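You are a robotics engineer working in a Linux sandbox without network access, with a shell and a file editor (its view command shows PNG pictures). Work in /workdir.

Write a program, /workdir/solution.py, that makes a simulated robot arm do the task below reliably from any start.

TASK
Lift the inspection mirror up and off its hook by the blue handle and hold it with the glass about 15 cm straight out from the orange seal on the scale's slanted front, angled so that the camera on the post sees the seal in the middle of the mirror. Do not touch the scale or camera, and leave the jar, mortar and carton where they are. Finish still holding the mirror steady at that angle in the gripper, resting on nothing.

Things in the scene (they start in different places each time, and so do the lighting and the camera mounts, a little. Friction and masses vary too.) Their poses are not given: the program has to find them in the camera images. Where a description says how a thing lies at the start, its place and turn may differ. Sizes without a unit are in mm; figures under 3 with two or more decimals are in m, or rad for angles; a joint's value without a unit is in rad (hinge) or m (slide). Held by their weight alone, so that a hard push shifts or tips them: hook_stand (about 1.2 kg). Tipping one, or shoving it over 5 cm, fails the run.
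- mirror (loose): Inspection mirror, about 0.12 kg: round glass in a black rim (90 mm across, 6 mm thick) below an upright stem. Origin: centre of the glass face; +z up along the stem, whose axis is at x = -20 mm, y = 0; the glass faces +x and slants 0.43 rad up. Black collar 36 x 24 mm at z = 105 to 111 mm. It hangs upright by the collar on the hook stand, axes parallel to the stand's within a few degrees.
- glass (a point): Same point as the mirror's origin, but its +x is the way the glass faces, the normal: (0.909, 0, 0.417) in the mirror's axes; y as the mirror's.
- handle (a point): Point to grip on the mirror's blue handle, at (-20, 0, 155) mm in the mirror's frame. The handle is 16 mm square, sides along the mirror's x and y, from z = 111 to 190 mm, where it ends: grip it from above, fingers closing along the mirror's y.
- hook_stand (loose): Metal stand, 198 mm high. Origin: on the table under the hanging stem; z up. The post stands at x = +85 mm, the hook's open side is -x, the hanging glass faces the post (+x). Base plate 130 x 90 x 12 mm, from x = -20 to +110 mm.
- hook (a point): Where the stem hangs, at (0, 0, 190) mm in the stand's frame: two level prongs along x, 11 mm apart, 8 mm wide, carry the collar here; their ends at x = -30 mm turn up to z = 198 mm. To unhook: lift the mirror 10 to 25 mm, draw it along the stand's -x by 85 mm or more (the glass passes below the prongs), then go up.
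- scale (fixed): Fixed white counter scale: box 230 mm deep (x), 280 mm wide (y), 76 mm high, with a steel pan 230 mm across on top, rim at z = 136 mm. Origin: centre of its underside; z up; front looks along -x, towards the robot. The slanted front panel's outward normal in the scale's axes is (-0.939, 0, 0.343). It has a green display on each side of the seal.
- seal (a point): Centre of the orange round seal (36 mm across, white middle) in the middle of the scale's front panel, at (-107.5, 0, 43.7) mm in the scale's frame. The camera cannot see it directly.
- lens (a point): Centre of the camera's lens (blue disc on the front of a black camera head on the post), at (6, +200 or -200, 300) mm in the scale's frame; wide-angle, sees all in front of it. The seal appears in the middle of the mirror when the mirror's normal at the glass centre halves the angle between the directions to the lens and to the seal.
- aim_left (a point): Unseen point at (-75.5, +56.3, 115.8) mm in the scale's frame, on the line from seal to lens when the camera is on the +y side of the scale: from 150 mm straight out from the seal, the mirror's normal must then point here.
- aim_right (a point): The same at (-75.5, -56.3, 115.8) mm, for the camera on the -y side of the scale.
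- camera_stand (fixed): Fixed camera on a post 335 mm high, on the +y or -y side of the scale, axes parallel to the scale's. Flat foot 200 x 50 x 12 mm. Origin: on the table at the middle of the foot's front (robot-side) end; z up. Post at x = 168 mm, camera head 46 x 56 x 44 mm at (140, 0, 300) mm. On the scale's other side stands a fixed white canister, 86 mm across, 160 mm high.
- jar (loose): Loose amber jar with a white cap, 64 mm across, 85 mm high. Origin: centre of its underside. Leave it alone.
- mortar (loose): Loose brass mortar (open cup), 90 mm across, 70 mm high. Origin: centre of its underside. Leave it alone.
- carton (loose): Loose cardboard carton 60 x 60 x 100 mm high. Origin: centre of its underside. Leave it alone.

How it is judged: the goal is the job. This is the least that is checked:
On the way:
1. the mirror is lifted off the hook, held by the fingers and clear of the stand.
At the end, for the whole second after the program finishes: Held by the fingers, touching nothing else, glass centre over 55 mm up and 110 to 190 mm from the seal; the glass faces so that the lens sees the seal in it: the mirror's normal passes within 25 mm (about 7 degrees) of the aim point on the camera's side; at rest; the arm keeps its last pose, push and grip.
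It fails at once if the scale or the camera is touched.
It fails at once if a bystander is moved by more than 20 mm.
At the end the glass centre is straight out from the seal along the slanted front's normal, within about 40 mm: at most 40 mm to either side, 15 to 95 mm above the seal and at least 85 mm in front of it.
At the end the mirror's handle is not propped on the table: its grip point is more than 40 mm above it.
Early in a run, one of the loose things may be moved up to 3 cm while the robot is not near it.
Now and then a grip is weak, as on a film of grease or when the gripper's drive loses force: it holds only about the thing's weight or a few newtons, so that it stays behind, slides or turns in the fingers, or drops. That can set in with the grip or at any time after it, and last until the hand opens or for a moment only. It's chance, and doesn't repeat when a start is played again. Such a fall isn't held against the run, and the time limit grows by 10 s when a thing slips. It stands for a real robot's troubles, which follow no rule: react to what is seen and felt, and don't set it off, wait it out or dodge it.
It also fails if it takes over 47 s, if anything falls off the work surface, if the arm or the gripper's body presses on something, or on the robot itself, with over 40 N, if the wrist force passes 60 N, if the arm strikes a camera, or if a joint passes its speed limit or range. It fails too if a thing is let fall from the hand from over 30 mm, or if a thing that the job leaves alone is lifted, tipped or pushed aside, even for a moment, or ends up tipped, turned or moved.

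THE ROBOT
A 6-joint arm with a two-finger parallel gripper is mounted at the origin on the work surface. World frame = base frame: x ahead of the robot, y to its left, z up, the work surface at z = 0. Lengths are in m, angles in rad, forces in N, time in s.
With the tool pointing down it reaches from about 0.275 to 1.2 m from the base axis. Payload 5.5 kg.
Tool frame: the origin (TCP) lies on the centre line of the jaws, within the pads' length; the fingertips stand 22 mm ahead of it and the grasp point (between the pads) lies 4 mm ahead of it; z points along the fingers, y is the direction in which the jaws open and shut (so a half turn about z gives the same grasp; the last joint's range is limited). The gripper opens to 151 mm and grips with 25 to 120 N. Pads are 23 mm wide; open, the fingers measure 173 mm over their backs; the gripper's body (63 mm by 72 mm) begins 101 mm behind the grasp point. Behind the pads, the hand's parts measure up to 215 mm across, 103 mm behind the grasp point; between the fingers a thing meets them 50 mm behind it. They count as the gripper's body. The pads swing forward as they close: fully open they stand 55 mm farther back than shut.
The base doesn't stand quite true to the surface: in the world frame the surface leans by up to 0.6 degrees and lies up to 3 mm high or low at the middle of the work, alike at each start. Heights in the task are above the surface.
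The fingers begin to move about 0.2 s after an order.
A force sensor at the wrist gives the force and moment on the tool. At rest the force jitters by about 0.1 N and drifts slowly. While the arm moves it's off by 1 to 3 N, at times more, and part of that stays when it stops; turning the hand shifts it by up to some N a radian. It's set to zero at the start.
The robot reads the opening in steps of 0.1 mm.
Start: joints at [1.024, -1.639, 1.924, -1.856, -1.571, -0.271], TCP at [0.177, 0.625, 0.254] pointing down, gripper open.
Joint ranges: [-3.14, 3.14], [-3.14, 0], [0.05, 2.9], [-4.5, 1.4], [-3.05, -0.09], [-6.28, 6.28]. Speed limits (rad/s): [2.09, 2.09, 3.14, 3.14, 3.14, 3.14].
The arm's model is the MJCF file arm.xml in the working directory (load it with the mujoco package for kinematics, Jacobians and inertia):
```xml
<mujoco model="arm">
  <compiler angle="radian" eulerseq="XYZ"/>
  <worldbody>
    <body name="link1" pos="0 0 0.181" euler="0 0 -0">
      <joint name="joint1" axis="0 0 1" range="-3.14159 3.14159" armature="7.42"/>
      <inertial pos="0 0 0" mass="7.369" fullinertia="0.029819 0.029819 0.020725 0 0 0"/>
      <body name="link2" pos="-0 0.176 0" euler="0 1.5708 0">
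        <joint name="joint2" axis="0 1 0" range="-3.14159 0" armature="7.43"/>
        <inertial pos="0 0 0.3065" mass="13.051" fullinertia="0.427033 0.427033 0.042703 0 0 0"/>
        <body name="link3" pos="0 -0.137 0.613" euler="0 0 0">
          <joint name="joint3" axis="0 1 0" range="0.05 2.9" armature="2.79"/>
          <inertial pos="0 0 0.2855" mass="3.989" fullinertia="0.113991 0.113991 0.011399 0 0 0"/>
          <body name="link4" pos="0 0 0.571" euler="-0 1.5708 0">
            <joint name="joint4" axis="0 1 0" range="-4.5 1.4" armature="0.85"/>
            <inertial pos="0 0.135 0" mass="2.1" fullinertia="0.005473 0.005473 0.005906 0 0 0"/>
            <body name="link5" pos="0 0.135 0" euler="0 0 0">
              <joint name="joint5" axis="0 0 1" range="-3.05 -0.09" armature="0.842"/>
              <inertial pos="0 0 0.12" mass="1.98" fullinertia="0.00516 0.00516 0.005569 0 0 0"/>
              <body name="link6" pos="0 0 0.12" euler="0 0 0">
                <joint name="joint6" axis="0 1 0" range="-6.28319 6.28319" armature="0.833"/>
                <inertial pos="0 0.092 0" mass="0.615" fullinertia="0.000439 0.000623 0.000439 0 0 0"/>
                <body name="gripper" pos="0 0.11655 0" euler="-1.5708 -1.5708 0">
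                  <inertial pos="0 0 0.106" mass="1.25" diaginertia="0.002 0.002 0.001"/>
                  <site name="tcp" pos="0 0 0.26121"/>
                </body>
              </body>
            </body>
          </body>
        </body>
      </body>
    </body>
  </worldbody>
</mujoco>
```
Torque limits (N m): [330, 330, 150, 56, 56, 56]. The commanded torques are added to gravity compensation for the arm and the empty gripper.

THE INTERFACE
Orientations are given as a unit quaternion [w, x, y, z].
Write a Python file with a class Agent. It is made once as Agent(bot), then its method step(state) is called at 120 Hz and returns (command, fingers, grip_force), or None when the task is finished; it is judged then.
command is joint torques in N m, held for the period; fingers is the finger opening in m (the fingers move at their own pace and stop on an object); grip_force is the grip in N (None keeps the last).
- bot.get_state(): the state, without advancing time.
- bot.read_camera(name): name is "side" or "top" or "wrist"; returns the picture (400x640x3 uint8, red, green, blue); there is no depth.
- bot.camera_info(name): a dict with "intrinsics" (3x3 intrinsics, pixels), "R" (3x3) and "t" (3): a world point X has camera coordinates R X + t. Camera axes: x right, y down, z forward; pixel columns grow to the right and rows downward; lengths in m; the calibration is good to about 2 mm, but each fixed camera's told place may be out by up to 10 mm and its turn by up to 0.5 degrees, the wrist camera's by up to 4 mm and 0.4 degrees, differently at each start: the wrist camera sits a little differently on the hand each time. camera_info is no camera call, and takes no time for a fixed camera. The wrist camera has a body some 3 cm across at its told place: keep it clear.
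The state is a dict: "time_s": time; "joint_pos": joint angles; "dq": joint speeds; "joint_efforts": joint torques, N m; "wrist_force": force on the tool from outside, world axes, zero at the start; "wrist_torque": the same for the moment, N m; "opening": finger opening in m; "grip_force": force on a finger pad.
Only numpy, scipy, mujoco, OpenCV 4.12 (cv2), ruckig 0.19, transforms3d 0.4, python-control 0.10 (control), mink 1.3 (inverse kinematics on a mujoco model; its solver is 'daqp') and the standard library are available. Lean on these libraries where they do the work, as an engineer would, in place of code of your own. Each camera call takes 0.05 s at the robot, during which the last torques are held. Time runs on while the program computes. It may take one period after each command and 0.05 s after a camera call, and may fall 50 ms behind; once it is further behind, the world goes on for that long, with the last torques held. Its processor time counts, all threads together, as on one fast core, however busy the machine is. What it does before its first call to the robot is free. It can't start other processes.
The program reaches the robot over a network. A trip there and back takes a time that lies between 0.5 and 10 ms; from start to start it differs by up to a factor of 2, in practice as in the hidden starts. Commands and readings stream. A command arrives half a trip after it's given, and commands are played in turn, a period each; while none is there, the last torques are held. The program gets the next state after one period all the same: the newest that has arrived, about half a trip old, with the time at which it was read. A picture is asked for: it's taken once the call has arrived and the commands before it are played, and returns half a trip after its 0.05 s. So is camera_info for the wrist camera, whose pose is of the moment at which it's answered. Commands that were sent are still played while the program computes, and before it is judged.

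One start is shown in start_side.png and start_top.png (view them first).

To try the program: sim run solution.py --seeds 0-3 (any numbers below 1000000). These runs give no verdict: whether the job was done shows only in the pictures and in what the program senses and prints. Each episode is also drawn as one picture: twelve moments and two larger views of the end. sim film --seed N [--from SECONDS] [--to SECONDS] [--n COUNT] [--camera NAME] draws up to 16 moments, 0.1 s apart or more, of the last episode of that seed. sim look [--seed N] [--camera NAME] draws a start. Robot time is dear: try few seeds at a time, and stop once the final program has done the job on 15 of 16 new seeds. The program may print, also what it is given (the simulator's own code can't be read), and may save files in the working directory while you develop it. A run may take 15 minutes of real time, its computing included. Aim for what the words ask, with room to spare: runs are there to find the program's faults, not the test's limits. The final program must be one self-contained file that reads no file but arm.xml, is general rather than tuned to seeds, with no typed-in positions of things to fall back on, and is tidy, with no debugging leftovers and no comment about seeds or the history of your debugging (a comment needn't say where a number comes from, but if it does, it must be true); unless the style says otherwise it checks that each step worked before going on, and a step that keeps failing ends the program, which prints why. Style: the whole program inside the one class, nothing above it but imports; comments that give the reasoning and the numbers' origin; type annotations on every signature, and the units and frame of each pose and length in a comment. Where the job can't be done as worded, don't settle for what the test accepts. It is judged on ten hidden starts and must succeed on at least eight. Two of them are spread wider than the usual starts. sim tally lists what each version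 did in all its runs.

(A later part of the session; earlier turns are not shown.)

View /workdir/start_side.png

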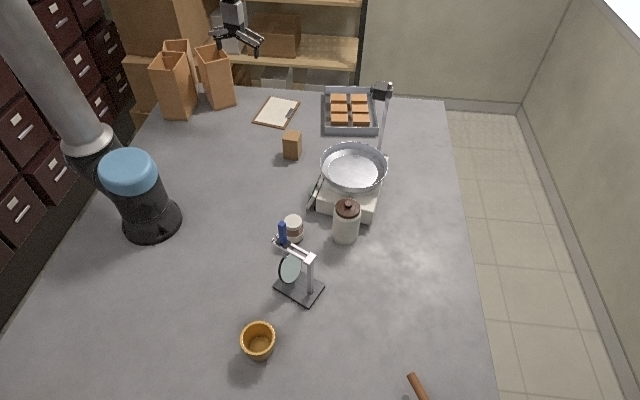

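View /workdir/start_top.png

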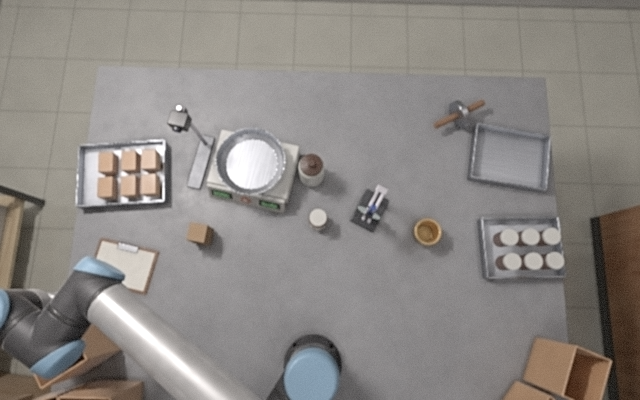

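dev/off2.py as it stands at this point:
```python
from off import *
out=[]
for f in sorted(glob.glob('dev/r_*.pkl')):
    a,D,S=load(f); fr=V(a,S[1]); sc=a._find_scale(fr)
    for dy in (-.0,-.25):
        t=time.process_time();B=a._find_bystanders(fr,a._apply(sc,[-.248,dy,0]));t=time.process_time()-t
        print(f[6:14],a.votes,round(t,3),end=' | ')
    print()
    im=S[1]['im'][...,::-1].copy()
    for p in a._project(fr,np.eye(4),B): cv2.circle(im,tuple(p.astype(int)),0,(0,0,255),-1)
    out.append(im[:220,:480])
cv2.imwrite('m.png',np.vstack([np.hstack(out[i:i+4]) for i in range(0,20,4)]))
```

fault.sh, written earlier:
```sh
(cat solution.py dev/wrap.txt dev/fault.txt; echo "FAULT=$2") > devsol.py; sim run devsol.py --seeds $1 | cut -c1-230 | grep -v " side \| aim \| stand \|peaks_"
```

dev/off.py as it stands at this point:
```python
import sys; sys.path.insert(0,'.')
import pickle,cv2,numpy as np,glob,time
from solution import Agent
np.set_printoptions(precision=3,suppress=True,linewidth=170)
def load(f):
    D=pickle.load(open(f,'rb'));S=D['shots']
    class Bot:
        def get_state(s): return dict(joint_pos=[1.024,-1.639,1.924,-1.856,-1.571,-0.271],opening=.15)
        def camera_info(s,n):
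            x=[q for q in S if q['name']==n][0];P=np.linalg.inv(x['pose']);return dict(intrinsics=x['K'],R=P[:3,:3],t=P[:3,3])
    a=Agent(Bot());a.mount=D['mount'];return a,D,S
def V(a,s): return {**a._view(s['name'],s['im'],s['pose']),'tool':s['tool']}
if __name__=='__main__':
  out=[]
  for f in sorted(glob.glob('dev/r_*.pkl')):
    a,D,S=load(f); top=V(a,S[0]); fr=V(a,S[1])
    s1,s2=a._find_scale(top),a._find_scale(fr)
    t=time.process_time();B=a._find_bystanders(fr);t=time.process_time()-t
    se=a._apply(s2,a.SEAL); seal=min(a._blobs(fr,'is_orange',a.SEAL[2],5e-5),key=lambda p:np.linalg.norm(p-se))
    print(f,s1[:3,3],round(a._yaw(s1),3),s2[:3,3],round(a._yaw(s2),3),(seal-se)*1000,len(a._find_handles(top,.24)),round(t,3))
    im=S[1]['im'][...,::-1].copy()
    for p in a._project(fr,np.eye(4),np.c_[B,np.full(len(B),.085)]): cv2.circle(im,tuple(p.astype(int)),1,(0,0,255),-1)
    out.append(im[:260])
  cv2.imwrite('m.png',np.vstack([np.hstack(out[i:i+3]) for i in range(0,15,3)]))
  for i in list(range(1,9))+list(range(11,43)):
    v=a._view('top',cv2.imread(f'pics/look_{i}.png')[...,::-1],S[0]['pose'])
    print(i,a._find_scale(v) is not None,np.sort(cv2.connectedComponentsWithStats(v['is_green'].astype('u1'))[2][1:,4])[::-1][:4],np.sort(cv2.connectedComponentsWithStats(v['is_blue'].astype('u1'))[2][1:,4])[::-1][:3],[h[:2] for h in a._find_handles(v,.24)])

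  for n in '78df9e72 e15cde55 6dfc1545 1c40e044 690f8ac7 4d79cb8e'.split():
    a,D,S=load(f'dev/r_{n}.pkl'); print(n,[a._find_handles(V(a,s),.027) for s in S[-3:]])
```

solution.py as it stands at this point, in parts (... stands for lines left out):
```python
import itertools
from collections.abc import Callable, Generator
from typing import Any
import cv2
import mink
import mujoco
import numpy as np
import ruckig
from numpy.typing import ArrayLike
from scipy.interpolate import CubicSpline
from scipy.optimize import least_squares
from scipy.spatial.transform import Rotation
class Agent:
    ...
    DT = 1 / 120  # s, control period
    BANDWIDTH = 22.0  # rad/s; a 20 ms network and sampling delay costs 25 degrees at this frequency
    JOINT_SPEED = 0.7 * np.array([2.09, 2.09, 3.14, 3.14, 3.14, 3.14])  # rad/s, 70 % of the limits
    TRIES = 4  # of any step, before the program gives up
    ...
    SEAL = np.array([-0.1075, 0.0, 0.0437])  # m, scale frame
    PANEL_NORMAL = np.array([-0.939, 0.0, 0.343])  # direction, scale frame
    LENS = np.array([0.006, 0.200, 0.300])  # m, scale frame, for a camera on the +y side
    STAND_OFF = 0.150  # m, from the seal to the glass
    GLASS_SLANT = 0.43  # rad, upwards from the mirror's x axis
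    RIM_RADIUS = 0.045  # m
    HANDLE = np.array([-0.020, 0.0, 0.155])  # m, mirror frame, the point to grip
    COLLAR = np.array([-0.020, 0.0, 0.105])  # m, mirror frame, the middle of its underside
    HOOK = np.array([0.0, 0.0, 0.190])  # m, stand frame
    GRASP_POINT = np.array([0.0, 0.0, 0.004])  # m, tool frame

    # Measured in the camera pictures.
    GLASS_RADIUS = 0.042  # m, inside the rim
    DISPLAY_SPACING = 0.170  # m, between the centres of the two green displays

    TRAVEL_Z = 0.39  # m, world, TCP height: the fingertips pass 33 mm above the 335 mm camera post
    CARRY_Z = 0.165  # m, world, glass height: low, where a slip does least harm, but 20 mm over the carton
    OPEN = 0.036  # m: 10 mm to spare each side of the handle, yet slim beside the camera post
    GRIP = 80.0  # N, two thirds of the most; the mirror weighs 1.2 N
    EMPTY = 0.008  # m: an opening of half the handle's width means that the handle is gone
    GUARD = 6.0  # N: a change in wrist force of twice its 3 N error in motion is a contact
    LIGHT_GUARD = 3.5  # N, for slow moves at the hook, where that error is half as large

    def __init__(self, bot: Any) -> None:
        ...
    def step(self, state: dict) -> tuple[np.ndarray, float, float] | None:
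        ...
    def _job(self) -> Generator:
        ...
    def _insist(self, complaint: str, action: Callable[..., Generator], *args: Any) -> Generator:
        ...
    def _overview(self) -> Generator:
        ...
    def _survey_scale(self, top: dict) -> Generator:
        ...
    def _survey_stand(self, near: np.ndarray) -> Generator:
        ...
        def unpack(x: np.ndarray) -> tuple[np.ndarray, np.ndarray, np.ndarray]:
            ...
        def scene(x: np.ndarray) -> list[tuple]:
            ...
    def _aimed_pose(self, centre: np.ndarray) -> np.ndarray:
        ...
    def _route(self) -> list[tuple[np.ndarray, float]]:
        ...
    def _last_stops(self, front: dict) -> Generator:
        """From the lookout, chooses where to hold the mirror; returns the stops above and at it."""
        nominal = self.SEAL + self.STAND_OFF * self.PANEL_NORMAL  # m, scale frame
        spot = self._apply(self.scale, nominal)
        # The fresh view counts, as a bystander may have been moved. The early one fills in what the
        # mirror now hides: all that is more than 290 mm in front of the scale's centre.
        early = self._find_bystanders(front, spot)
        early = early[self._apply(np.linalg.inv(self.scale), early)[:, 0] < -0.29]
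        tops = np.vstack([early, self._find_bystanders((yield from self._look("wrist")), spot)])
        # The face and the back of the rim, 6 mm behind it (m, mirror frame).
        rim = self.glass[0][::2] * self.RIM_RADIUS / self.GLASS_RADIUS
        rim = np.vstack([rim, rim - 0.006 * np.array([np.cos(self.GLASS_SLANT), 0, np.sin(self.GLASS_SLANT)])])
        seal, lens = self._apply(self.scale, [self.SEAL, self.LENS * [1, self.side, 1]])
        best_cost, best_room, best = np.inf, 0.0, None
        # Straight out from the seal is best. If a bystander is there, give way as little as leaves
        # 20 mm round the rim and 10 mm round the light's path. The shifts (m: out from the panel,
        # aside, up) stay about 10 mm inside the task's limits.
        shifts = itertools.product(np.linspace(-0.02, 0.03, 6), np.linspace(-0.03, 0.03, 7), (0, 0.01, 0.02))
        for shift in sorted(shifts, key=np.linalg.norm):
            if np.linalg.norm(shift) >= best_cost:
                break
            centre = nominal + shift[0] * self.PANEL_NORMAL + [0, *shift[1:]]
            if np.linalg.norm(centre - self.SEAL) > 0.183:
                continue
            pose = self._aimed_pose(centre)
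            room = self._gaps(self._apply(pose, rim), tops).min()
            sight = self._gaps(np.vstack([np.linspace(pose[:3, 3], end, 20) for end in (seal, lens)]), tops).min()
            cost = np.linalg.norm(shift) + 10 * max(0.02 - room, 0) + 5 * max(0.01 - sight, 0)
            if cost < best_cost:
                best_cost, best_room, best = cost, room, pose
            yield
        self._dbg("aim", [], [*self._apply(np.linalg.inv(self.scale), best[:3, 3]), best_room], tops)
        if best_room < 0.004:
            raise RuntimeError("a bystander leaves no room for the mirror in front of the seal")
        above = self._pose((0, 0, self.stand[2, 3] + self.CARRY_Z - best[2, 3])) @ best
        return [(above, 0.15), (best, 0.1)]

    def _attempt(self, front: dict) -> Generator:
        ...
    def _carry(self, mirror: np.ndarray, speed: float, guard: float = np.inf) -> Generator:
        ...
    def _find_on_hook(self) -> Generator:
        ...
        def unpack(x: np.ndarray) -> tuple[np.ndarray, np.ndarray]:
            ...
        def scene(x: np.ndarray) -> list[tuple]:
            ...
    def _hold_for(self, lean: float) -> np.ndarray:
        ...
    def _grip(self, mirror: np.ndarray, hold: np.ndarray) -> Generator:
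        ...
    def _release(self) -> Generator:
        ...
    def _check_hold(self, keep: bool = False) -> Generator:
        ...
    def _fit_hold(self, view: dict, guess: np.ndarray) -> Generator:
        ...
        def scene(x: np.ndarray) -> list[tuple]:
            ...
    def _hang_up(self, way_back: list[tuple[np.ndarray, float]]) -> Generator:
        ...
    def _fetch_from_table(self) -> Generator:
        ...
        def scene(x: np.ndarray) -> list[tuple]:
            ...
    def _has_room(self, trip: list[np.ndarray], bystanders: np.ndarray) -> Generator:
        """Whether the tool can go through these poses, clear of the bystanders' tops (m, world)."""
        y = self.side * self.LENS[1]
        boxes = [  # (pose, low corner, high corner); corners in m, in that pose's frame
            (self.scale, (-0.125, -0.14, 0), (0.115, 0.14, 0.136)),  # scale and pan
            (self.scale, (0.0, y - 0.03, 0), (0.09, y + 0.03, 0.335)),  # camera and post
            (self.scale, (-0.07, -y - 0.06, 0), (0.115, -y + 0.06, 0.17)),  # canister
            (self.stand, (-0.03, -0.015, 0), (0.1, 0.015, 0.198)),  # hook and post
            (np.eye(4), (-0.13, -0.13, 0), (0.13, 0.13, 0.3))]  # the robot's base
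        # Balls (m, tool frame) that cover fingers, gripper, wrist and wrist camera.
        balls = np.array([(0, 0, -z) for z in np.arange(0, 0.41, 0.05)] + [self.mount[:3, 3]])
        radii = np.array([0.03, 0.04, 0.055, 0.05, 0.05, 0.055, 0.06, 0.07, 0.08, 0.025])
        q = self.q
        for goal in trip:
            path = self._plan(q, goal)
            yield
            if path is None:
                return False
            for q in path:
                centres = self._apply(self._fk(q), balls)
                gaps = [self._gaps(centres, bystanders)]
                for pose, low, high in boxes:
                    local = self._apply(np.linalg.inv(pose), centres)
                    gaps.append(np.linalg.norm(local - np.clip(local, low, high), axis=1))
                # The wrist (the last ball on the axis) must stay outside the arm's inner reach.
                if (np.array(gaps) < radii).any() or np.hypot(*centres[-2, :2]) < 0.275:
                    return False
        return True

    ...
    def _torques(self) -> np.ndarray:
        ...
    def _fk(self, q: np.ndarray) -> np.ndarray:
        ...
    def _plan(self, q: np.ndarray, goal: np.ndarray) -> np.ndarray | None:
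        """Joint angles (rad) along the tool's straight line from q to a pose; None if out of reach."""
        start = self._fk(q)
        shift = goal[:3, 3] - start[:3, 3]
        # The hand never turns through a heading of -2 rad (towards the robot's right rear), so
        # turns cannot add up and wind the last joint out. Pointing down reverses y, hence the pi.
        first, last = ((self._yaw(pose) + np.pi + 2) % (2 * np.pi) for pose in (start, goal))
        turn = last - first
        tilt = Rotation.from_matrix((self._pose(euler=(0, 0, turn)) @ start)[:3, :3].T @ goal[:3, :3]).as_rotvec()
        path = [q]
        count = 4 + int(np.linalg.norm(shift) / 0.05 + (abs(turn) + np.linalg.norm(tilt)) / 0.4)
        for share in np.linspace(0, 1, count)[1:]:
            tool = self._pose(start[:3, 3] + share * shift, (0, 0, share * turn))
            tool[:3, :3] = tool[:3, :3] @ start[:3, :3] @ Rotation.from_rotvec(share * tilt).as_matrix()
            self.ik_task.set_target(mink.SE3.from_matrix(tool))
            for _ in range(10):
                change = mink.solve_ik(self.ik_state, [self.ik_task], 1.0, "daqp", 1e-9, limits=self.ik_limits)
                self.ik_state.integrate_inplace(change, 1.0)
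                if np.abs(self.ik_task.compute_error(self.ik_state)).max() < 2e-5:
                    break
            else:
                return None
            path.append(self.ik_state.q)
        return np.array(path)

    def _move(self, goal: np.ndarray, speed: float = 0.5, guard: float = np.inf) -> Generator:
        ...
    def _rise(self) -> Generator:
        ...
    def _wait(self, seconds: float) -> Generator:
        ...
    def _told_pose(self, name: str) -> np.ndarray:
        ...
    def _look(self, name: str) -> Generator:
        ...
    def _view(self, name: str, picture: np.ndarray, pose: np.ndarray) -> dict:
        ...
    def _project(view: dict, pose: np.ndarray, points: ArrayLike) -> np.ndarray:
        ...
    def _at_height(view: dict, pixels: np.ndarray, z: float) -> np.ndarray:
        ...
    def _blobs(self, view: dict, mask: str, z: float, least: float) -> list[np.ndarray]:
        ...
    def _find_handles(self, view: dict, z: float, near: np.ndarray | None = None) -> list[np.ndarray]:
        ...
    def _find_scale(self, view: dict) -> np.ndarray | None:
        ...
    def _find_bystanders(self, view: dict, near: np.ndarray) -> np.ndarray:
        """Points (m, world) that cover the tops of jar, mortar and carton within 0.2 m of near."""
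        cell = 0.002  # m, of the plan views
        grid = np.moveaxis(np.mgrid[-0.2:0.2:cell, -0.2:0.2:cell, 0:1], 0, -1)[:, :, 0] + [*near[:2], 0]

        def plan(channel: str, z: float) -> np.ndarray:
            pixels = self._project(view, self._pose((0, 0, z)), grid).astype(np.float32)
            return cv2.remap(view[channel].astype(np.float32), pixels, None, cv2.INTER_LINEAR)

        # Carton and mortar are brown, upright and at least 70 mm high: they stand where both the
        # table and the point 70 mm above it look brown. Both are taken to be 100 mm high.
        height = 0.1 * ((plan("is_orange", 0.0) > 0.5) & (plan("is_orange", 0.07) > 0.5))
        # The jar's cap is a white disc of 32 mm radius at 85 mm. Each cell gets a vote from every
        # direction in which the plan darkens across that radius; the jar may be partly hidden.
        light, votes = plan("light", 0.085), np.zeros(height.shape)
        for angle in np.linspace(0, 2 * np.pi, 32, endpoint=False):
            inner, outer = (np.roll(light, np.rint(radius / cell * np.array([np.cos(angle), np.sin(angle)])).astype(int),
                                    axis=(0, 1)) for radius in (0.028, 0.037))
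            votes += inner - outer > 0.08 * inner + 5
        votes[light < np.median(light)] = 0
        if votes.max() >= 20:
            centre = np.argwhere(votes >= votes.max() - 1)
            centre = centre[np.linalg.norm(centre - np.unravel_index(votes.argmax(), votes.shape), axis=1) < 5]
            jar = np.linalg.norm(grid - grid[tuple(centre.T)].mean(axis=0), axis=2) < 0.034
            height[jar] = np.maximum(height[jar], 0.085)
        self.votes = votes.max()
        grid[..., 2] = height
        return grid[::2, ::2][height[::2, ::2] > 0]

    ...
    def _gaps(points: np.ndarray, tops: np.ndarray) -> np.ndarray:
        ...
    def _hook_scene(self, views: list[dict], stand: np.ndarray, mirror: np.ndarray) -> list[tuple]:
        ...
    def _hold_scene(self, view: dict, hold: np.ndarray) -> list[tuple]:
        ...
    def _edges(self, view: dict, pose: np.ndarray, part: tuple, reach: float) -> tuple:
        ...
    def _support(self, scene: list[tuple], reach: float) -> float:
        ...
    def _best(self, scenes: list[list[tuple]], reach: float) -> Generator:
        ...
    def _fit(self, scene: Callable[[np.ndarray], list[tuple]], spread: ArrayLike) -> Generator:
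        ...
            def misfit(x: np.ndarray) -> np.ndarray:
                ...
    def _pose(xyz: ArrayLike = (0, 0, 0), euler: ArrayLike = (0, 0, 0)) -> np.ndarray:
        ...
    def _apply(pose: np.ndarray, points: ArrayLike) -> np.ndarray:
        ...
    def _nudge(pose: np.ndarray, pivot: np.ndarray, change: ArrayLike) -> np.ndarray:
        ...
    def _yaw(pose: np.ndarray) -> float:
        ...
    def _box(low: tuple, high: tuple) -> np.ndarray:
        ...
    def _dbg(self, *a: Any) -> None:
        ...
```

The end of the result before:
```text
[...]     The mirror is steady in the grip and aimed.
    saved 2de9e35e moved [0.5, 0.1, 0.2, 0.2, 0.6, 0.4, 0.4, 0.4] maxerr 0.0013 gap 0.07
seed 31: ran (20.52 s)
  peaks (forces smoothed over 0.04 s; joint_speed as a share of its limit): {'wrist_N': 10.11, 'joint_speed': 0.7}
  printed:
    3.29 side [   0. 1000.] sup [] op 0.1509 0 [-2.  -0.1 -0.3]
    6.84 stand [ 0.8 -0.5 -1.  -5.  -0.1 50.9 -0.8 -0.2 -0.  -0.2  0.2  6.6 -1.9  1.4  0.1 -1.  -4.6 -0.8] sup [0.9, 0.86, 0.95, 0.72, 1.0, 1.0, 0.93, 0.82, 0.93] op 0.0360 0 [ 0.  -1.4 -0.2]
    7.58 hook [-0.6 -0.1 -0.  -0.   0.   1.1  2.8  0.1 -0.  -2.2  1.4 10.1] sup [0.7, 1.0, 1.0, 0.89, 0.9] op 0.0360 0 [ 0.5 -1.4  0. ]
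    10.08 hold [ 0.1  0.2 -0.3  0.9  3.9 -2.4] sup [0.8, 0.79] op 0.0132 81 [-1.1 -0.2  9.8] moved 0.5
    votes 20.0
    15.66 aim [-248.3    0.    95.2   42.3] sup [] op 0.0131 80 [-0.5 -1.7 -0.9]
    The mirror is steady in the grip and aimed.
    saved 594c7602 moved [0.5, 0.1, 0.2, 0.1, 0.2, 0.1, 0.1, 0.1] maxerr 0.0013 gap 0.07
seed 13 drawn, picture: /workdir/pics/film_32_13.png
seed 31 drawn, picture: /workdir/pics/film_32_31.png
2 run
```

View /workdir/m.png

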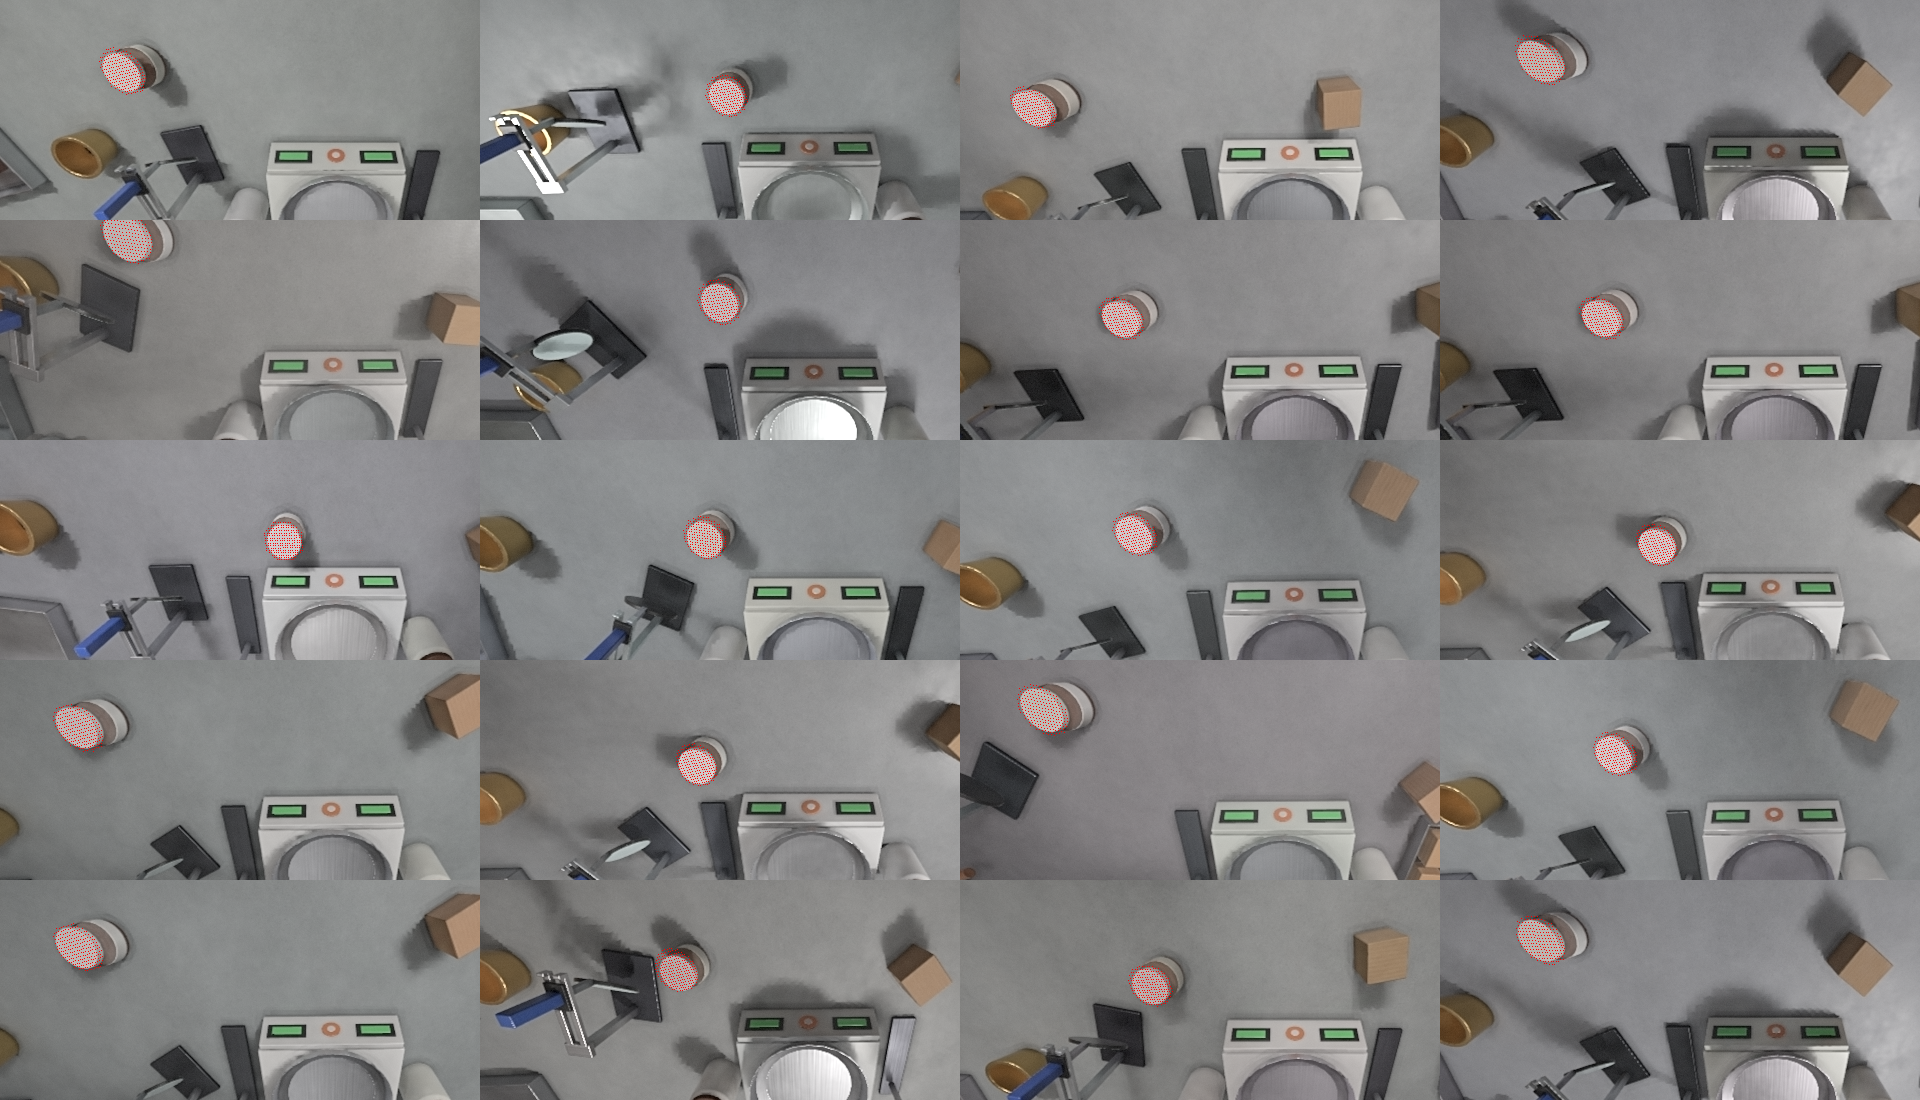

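```bash
cd /workdir; python - <<'E'
s=open('solution.py').read()
i=s.index("        # The jar's cap is a white disc"); j=s.index("        grid[..., 2] = height")
s=s[:i]+'''        # The jar's cap is a plain white disc of 32 mm radius at 85 mm. A cell is its middle if all
        # within 24 mm is brighter than the table, and the plan darkens across that radius in most
        # directions. A glint on the table is as bright, but has no such rim.
        light, votes, angles = plan("light", 0.085), np.zeros(height.shape), np.linspace(0, 2 * np.pi, 32, endpoint=False)
        inner = cv2.erode(light, cv2.getStructuringElement(cv2.MORPH_ELLIPSE, (25, 25)))
        for step in np.rint(0.037 / cell * np.c_[np.cos(angles), np.sin(angles)]).astype(int):
            votes += np.pad(light, 20, "edge")[20 + step[0]:, 20 + step[1]:][:len(light), :len(light)] < 0.92 * inner
        votes[inner < np.median(light)] = 0
        for middle in grid[votes >= max(votes.max(), 22)]:
            height[(np.linalg.norm(grid - middle, axis=2) < 0.032) & (height == 0)] = 0.085
        self.votes = votes.max()
'''+s[j:]
s=s.replace("# 20 mm round the rim and 10 mm","# 15 mm round the rim and 10 mm").replace("10 * max(0.02 - room, 0)","10 * max(0.015 - room, 0)")
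open('solution.py','w').write(s)
E
cat >> dev/off2.py <<'E'
out=[]
for n in ('2de9e35e','594c7602'):
    a,D,S=load(f'dev/r_{n}.pkl'); k=D['tops'][0]; v=V(a,S[k]); B=a._find_bystanders(v,a._apply(D['scale'],[-.248,0,0])); print(a.votes)
    im=S[k]['im'][...,::-1].copy()
    for p in a._project(v,np.eye(4),B): cv2.circle(im,tuple(p.astype(int)),0,(0,0,255),-1)
    out.append(np.hstack([im,S[-1]['im'][...,::-1],S[-2]['im'][...,::-1]]))
cv2.imwrite('m.png',np.vstack(out+[cv2.imread('m.png')]))
E
python dev/off2.py
```

View /workdir/m.png

```text
07c28e32 14.0 0.008 | 07c28e32 32.0 0.008 | 
0c4ae914 32.0 0.008 | 0c4ae914 32.0 0.007 | 
0ee4711e 15.0 0.007 | 0ee4711e 30.0 0.006 | 
1c40e044 19.0 0.007 | 1c40e044 32.0 0.008 | 
2d30867b 15.0 0.007 | 2d30867b 27.0 0.007 | 
2dc5c4dc 32.0 0.009 | 2dc5c4dc 32.0 0.008 | 
2de9e35e 15.0 0.006 | 2de9e35e 32.0 0.008 | 
4c247202 17.0 0.006 | 4c247202 32.0 0.008 | 
4d79cb8e 18.0 0.006 | 4d79cb8e 32.0 0.007 | 
594c7602 32.0 0.007 | 594c7602 32.0 0.006 | 
623fcfe7 28.0 0.009 | 623fcfe7 32.0 0.009 | 
690f8ac7 17.0 0.006 | 690f8ac7 32.0 0.007 | 
6dfc1545 24.0 0.009 | 6dfc1545 32.0 0.008 | 
78df9e72 14.0 0.006 | 78df9e72 32.0 0.008 | 
7a84624c 24.0 0.009 | 7a84624c 32.0 0.009 | 
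922038da 15.0 0.007 | 922038da 32.0 0.009 | 
9f36095a 17.0 0.007 | 9f36095a 32.0 0.008 | 
ab0b1998 14.0 0.006 | ab0b1998 32.0 0.007 | 
b9f65715 15.0 0.006 | b9f65715 32.0 0.007 | 
c609188d 14.0 0.007 | c609188d 32.0 0.008 | 
cd440b56 20.0 0.006 | cd440b56 32.0 0.008 | 
e15cde55 16.0 0.006 | e15cde55 32.0 0.008 | 
18.0
32.0
```

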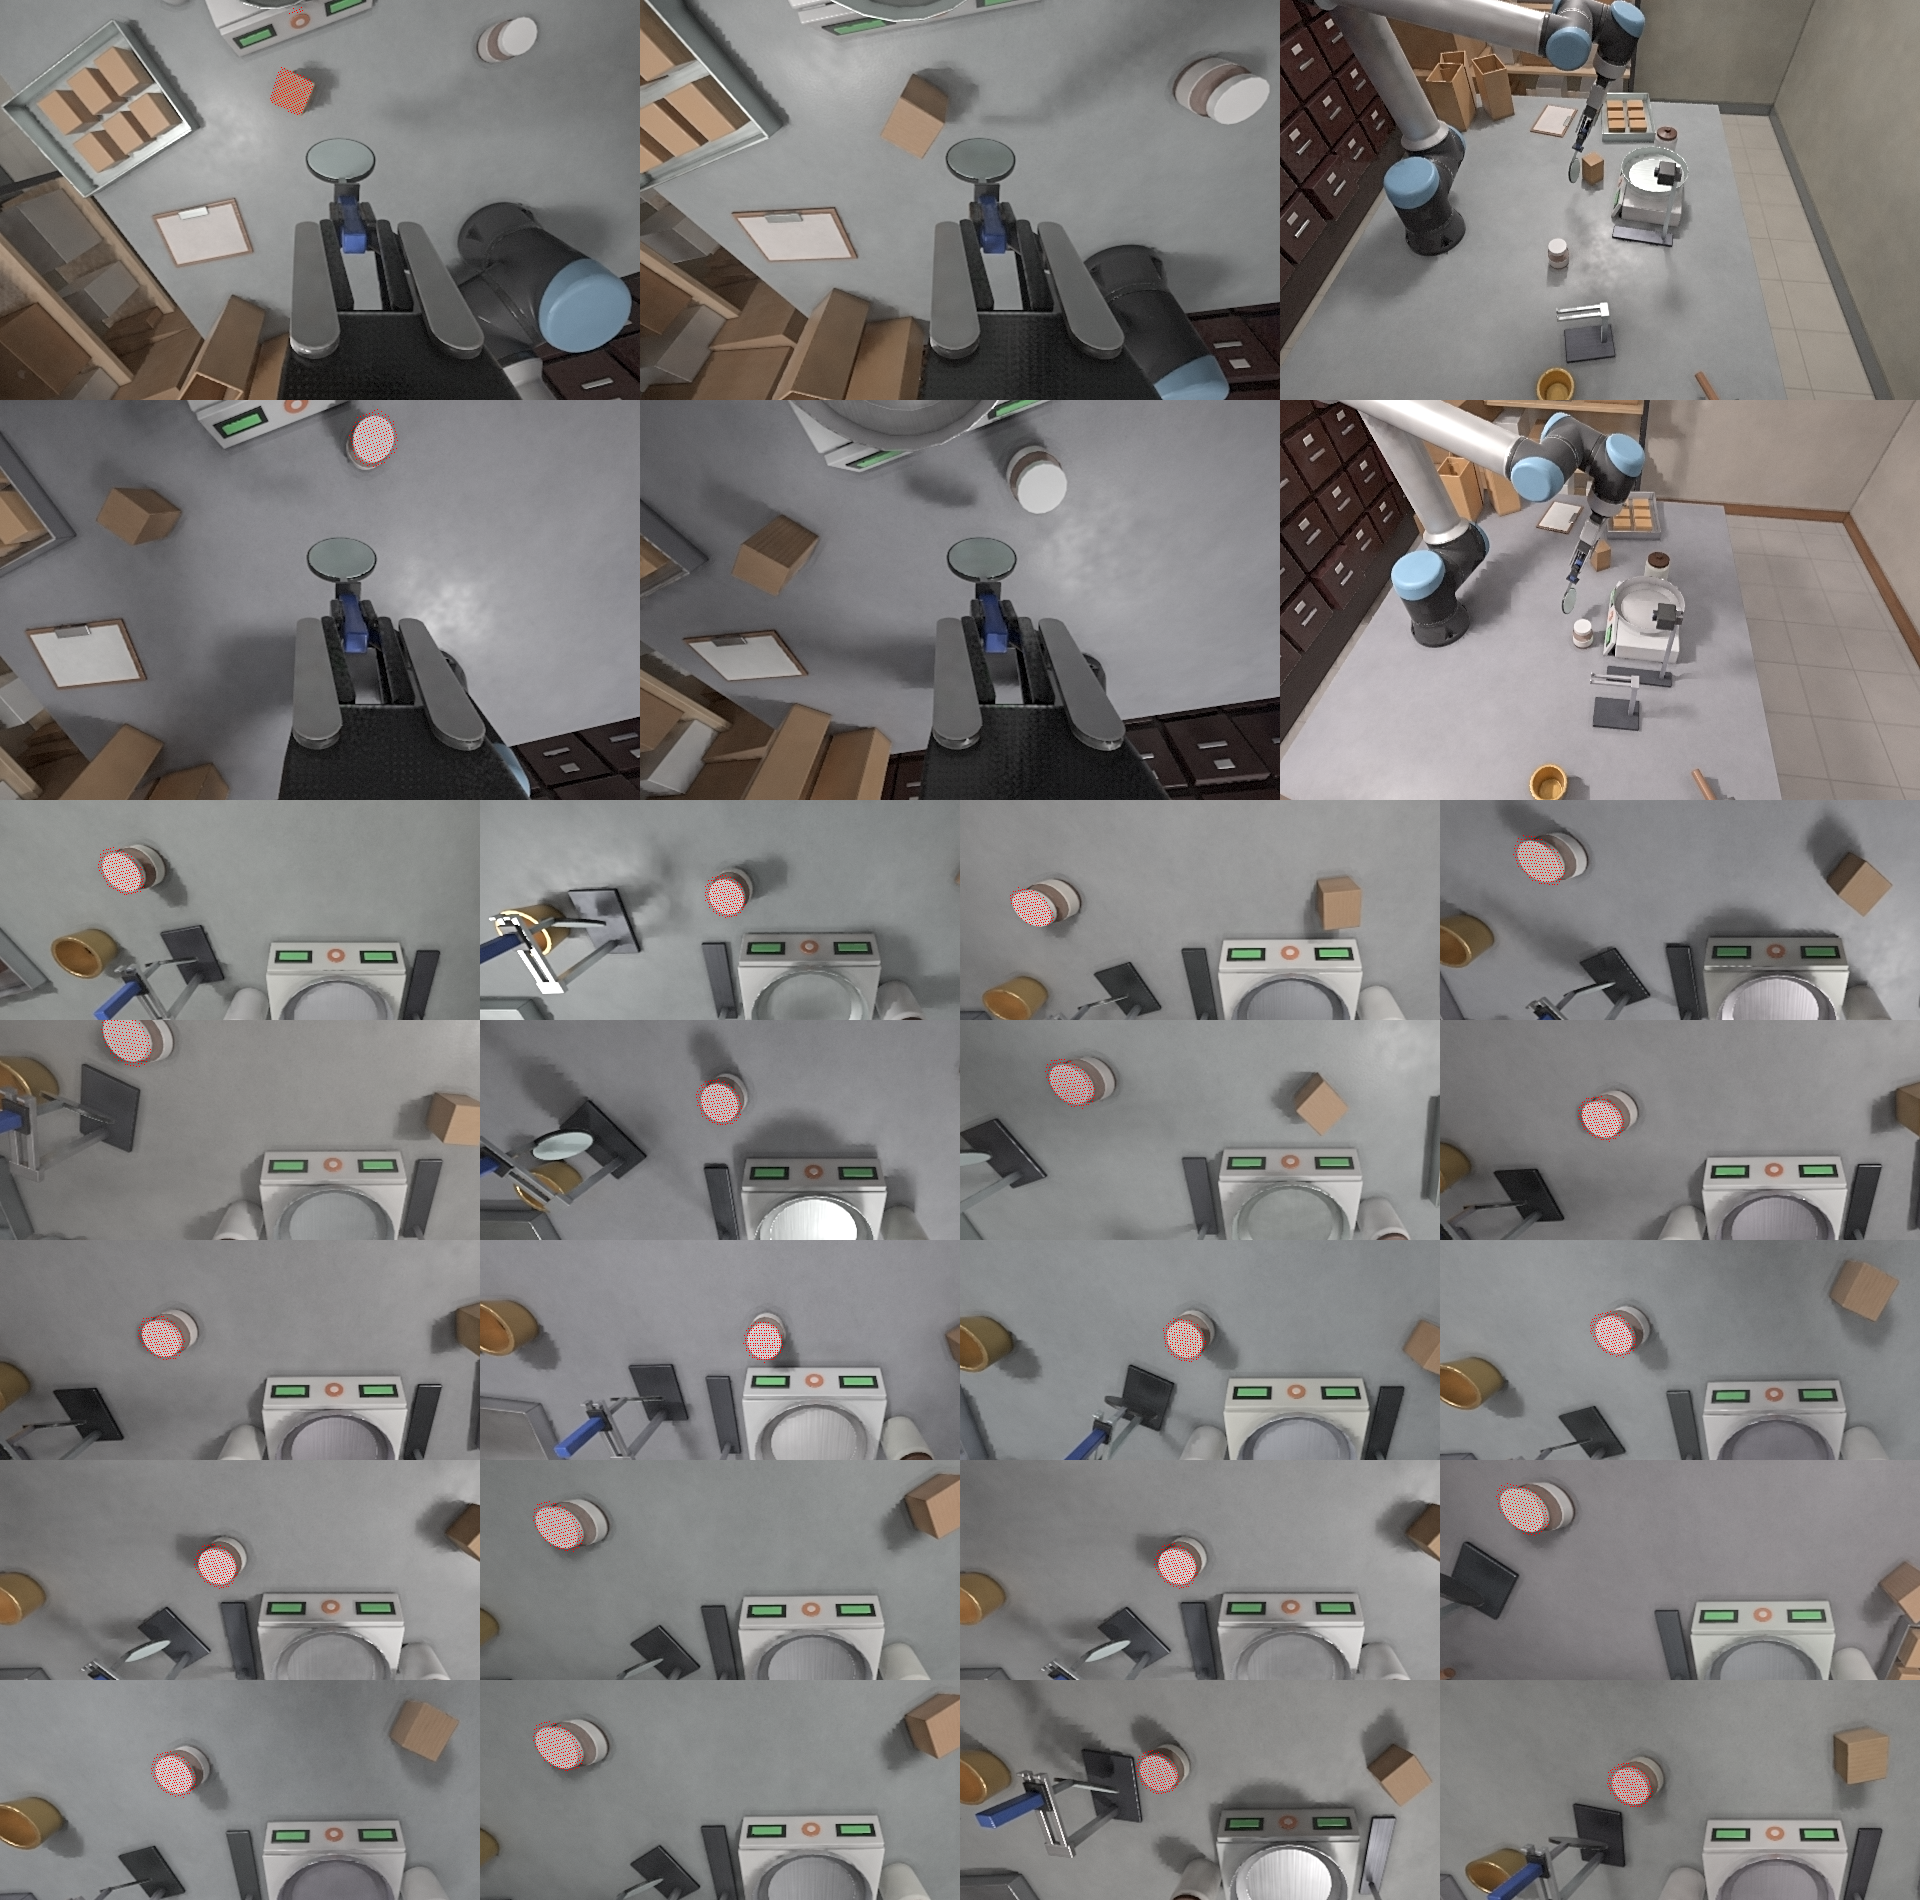

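```bash
cd /workdir; python - <<'E'
s=open('solution.py').read()
def rep(a,b):
    global s
    assert s.count(a)==1,a
    s=s.replace(a,b)
rep("max(votes.max(), 22)","max(votes.max(), 24)")
rep("darkens across that radius in most\n        # directions.","darkens across that radius in 24 of 32\n        # directions.")
rep("        grid[..., 2] = height\n","""        # The orange seal is no bystander: leave out the scale's footprint and 25 mm before it.
        height[(np.abs(self._apply(np.linalg.inv(self.scale), grid)[..., :2]) < 0.14).all(axis=2)] = 0
        grid[..., 2] = height
""")
rep("""        path = [q]
""","""        nearest = min(self.INNER_REACH, np.hypot(*start[:2, 3]), np.hypot(*goal[:2, 3]))
        path = [q]
""")
rep("""            self.ik_task.set_target(""","""            tool[:2, 3] *= max(nearest / np.hypot(*tool[:2, 3]), 1)  # bend round the robot's base
            self.ik_task.set_target(""")
rep("""    OPEN = 0.036""","""    INNER_REACH = 0.29  # m from the base axis: 15 mm outside what the arm can do, pointing down
    OPEN = 0.036""")
rep("np.hypot(*centres[-2, :2]) < 0.275","np.hypot(*centres[-2, :2]) < self.INNER_REACH")
open('solution.py','w').write(s)
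E
sh dev/fault.sh 11 "[(0.1,99,0.017)]"; sh dev/fault.sh 0,4,5 "[(5.2,6.2,0.018)]"
```

```text
seed 11: ran (26.15 s)
  peaks (forces smoothed over 0.04 s; joint_speed as a share of its limit): {'wrist_N': 10.56, 'joint_speed': 0.7}
  printed:
    7.49 hook [ 3.5 -0.1  0.  -0.1 -0.   1.4 -0.8  0.  -0.  -1.9 -2.3  8.3] sup [0.71, 0.92, 0.96, 0.75, 0.93] op 0.0360 0 [-0.9  0.8  0.2]
    10.01 hold [ 0.1  0.2 -0.5  0.7  4.2 -1.7] sup [0.8, 0.64] op 0.0169 0 [-1.1  1.1 -0. ] moved 0.6
    11.02 hold [ -0.4   0.2 -10.3   0.9  18.1  -2.6] sup [0.83, 0.5] op 0.0169 0 [-0.9  0.5 -0.3] moved 7.5
    11.29 rehold [ -0.8   0.  -11.   16.8] sup [] op 0.0169 0 [-0.7  0.6 -0. ]
    The grip is weak: hanging the mirror up to grip it afresh.
    14.00 hook [-3.4  0.1 -0.  -0.   0.  -3.   6.1 -0.2 -0.  -1.4  0.4  2.8] sup [0.75, 1.0, 1.0, 0.75, 0.9] op 0.0360 0 [-0.9  0.8 -0.2]
    votes 16.0
    The mirror is steady in the grip and aimed.
    saved 07c28e32 moved [0.6, 7.5, 0.7, 0.3, 0.1, 0.1, 0.1, 0.2, 0.1] maxerr 0.0015 gap 0.07
seed 11 drawn, picture: /workdir/pics/film_33_11.png
1 run
seed 0: ran (22.87 s)
  peaks (forces smoothed over 0.04 s; joint_speed as a share of its limit): {'wrist_N': 10.18, 'joint_speed': 0.7}
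  printed:
    7.37 hook [-0.2 -0.2  0.   0.1  0.   2.3  2.5 -0.  -0.   3.   0.3 12.8] sup [0.7, 1.0, 1.0, 0.71, 0.95] op 0.0360 0 [ 2.4 -1.7  0. ]
    9.88 hold [ 0.2  0.  -0.6  0.   4.9  1.1] sup [0.86, 0.64] op 0.0132 81 [ 0.5 -1.  10. ] moved 0.9
    15.89 hold [-0.   0.   1.2  0.  49.3  0.1] sup [0.02, 0.0] op 0.0090 0 [ 2.7 -4.5  0.1] moved inf
    16.17 rehold [0] sup [] op 0.0000 0 [ 2.5 -4.6  0.1]
    The mirror has left the fingers.
    19.04 hook [ 0.  -0.6 -0.  -0.  -0.   8.3  0.   0.   0.   0.   0.   0. ] sup [0.79, 1.0, 1.0] op 0.0360 0 [ 2.2 -1.9 -0.1]
    The mirror is not on its hook: looking for it on the table.
    21.41 table [-0.   1.8  4.5 25.6  2.1  1.3] sup [0.17, 0.12] op 0.1500 0 [-2.6 -5.6  0.4]
    Giving up: the fallen mirror does not lie glass up in plain view.
    saved c0f47f86 moved [0.9, 0.1, 0.3, 0.3, inf] maxerr 0.0014 gap 0.07
seed 4: stopped at 47.00 s: out of time (47.0 s)
  peaks (forces smoothed over 0.04 s; joint_speed as a share of its limit): {'wrist_N': 10.9, 'joint_speed': 0.7}
  printed:
    7.45 hook [-0.2 -0.  -0.  -0.   0.  -2.   3.9 -0.1 -0.  -1.   1.3  5.2] sup [0.77, 1.0, 1.0, 0.44, 0.95] op 0.0360 0 [0.  1.8 0. ]
    9.97 hold [ 0.1  0.1  0.   0.6  4.4 -0.5] sup [0.8, 0.54] op 0.0132 81 [-1.3  2.8 10.1] moved 0.4
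    The mirror has left the fingers.
    18.85 hook [-0.1 -0.2  0.  -0.  -0.   4.7  0.   0.   0.   0.   0.   0. ] sup [0.89, 1.0, 1.0] op 0.0360 0 [-0.1  1.9  0. ]
    The mirror is not on its hook: looking for it on the table.
    21.27 table [ -0.2  -0.1   5.9   0.4   7.  -37.8] sup [1.0, 0.97] op 0.1500 0 [2.6 1.6 0.2]
    21.32 lean [700.] sup [] op 0.1500 0 [2.7 1.3 0.3]
    27.52 hold [ -0.2   0.3  -0.8   0.4 -16.4   6. ] sup [0.99, 0.38] op 0.0125 80 [1.5 3.4 2.4] moved 2.3
    27.80 rehold [ -0.2  -0.   -0.8 -16.4] sup [] op 0.0125 80 [1.3 4.1 3.3]
    35.49 rehold [-0.3 -0.  -1.4 11.3] sup [] op 0.0124 80 [ 1.   2.1 -0.9]
    38.35 hook [-0.1  0.  -0.  -0.   0.   0.4  3.4  0.3 -0.  -1.1  1.8 39.6] sup [0.79, 0.96, 1.0, 0.48, 0.93] op 0.0360 0 [ 0.3  1.9 -0.1]
seed 5: ran (34.17 s)
  peaks (forces smoothed over 0.04 s; joint_speed as a share of its limit): {'wrist_N': 9.7, 'joint_speed': 0.7}
  printed:
    7.76 hook [ 0.6  0.   0.  -0.1  0.  -2.1  1.7  0.2 -0.  -1.   1.  10.6] sup [0.64, 1.0, 1.0, 0.85, 0.95] op 0.0360 0 [ 1.7 -0.5 -0.2]
    10.29 hold [ 0.3  0.2 -0.2  0.7  3.4  1.3] sup [0.86, 0.92] op 0.0132 81 [0.2 0.5 9.9] moved 0.7
    11.28 hold [ 0.4  0.  -3.3  0.1 14.5  0.2] sup [0.84, 0.69] op 0.0130 83 [ 1.5 -0.6 -1.3] moved 3.5
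    11.56 rehold [ 0.4 -0.  -3.6 14.1] sup [] op 0.0130 83 [ 1.6 -0.5 -1.3]
    The grip is weak: hanging the mirror up to grip it afresh.
    14.16 hook [-0.5  0.1  0.  -0.1  0.  -1.2  2.5  0.3 -0.  -0.9 -0.6 13.6] sup [0.66, 1.0, 1.0, 0.81, 0.95] op 0.0360 0 [ 1.6 -0.7 -0.1]
    17.68 hold [ -0.1   0.3 -12.3   1.2  -2.6  -1. ] sup [0.8, 0.42] op 0.0157 7 [ 1.4 -0.6 -1. ] moved 8.0
    17.95 rehold [  0.2  -0.  -17.1   5.4] sup [] op 0.0157 7 [ 1.7 -0.7 -0.8]
    The grip is weak: hanging the mirror up to grip it afresh.
    20.45 hook [ 0.4 -0.   0.  -0.  -0.   0.2  1.5  0.2 -0.  -0.7 -0.5 12.5] sup [0.66, 1.0, 1.0, 0.81, 0.95] op 0.0360 0 [ 1.6 -0.6  0.2]
    votes 22.0
    The mirror is steady in the grip and aimed.
    saved 2b3f66a7 moved [0.7, 3.5, 0.2, 8.0, 1.0, 0.1, 0.5, 0.4, 0.2, 0.4, 0.3, 0.3] maxerr 0.0019 gap 0.07
seed 0 drawn, picture: /workdir/pics/film_36_0.png
seed 4 drawn, picture: /workdir/pics/film_36_4.png
seed 5 drawn, picture: /workdir/pics/film_36_5.png
3 run
```

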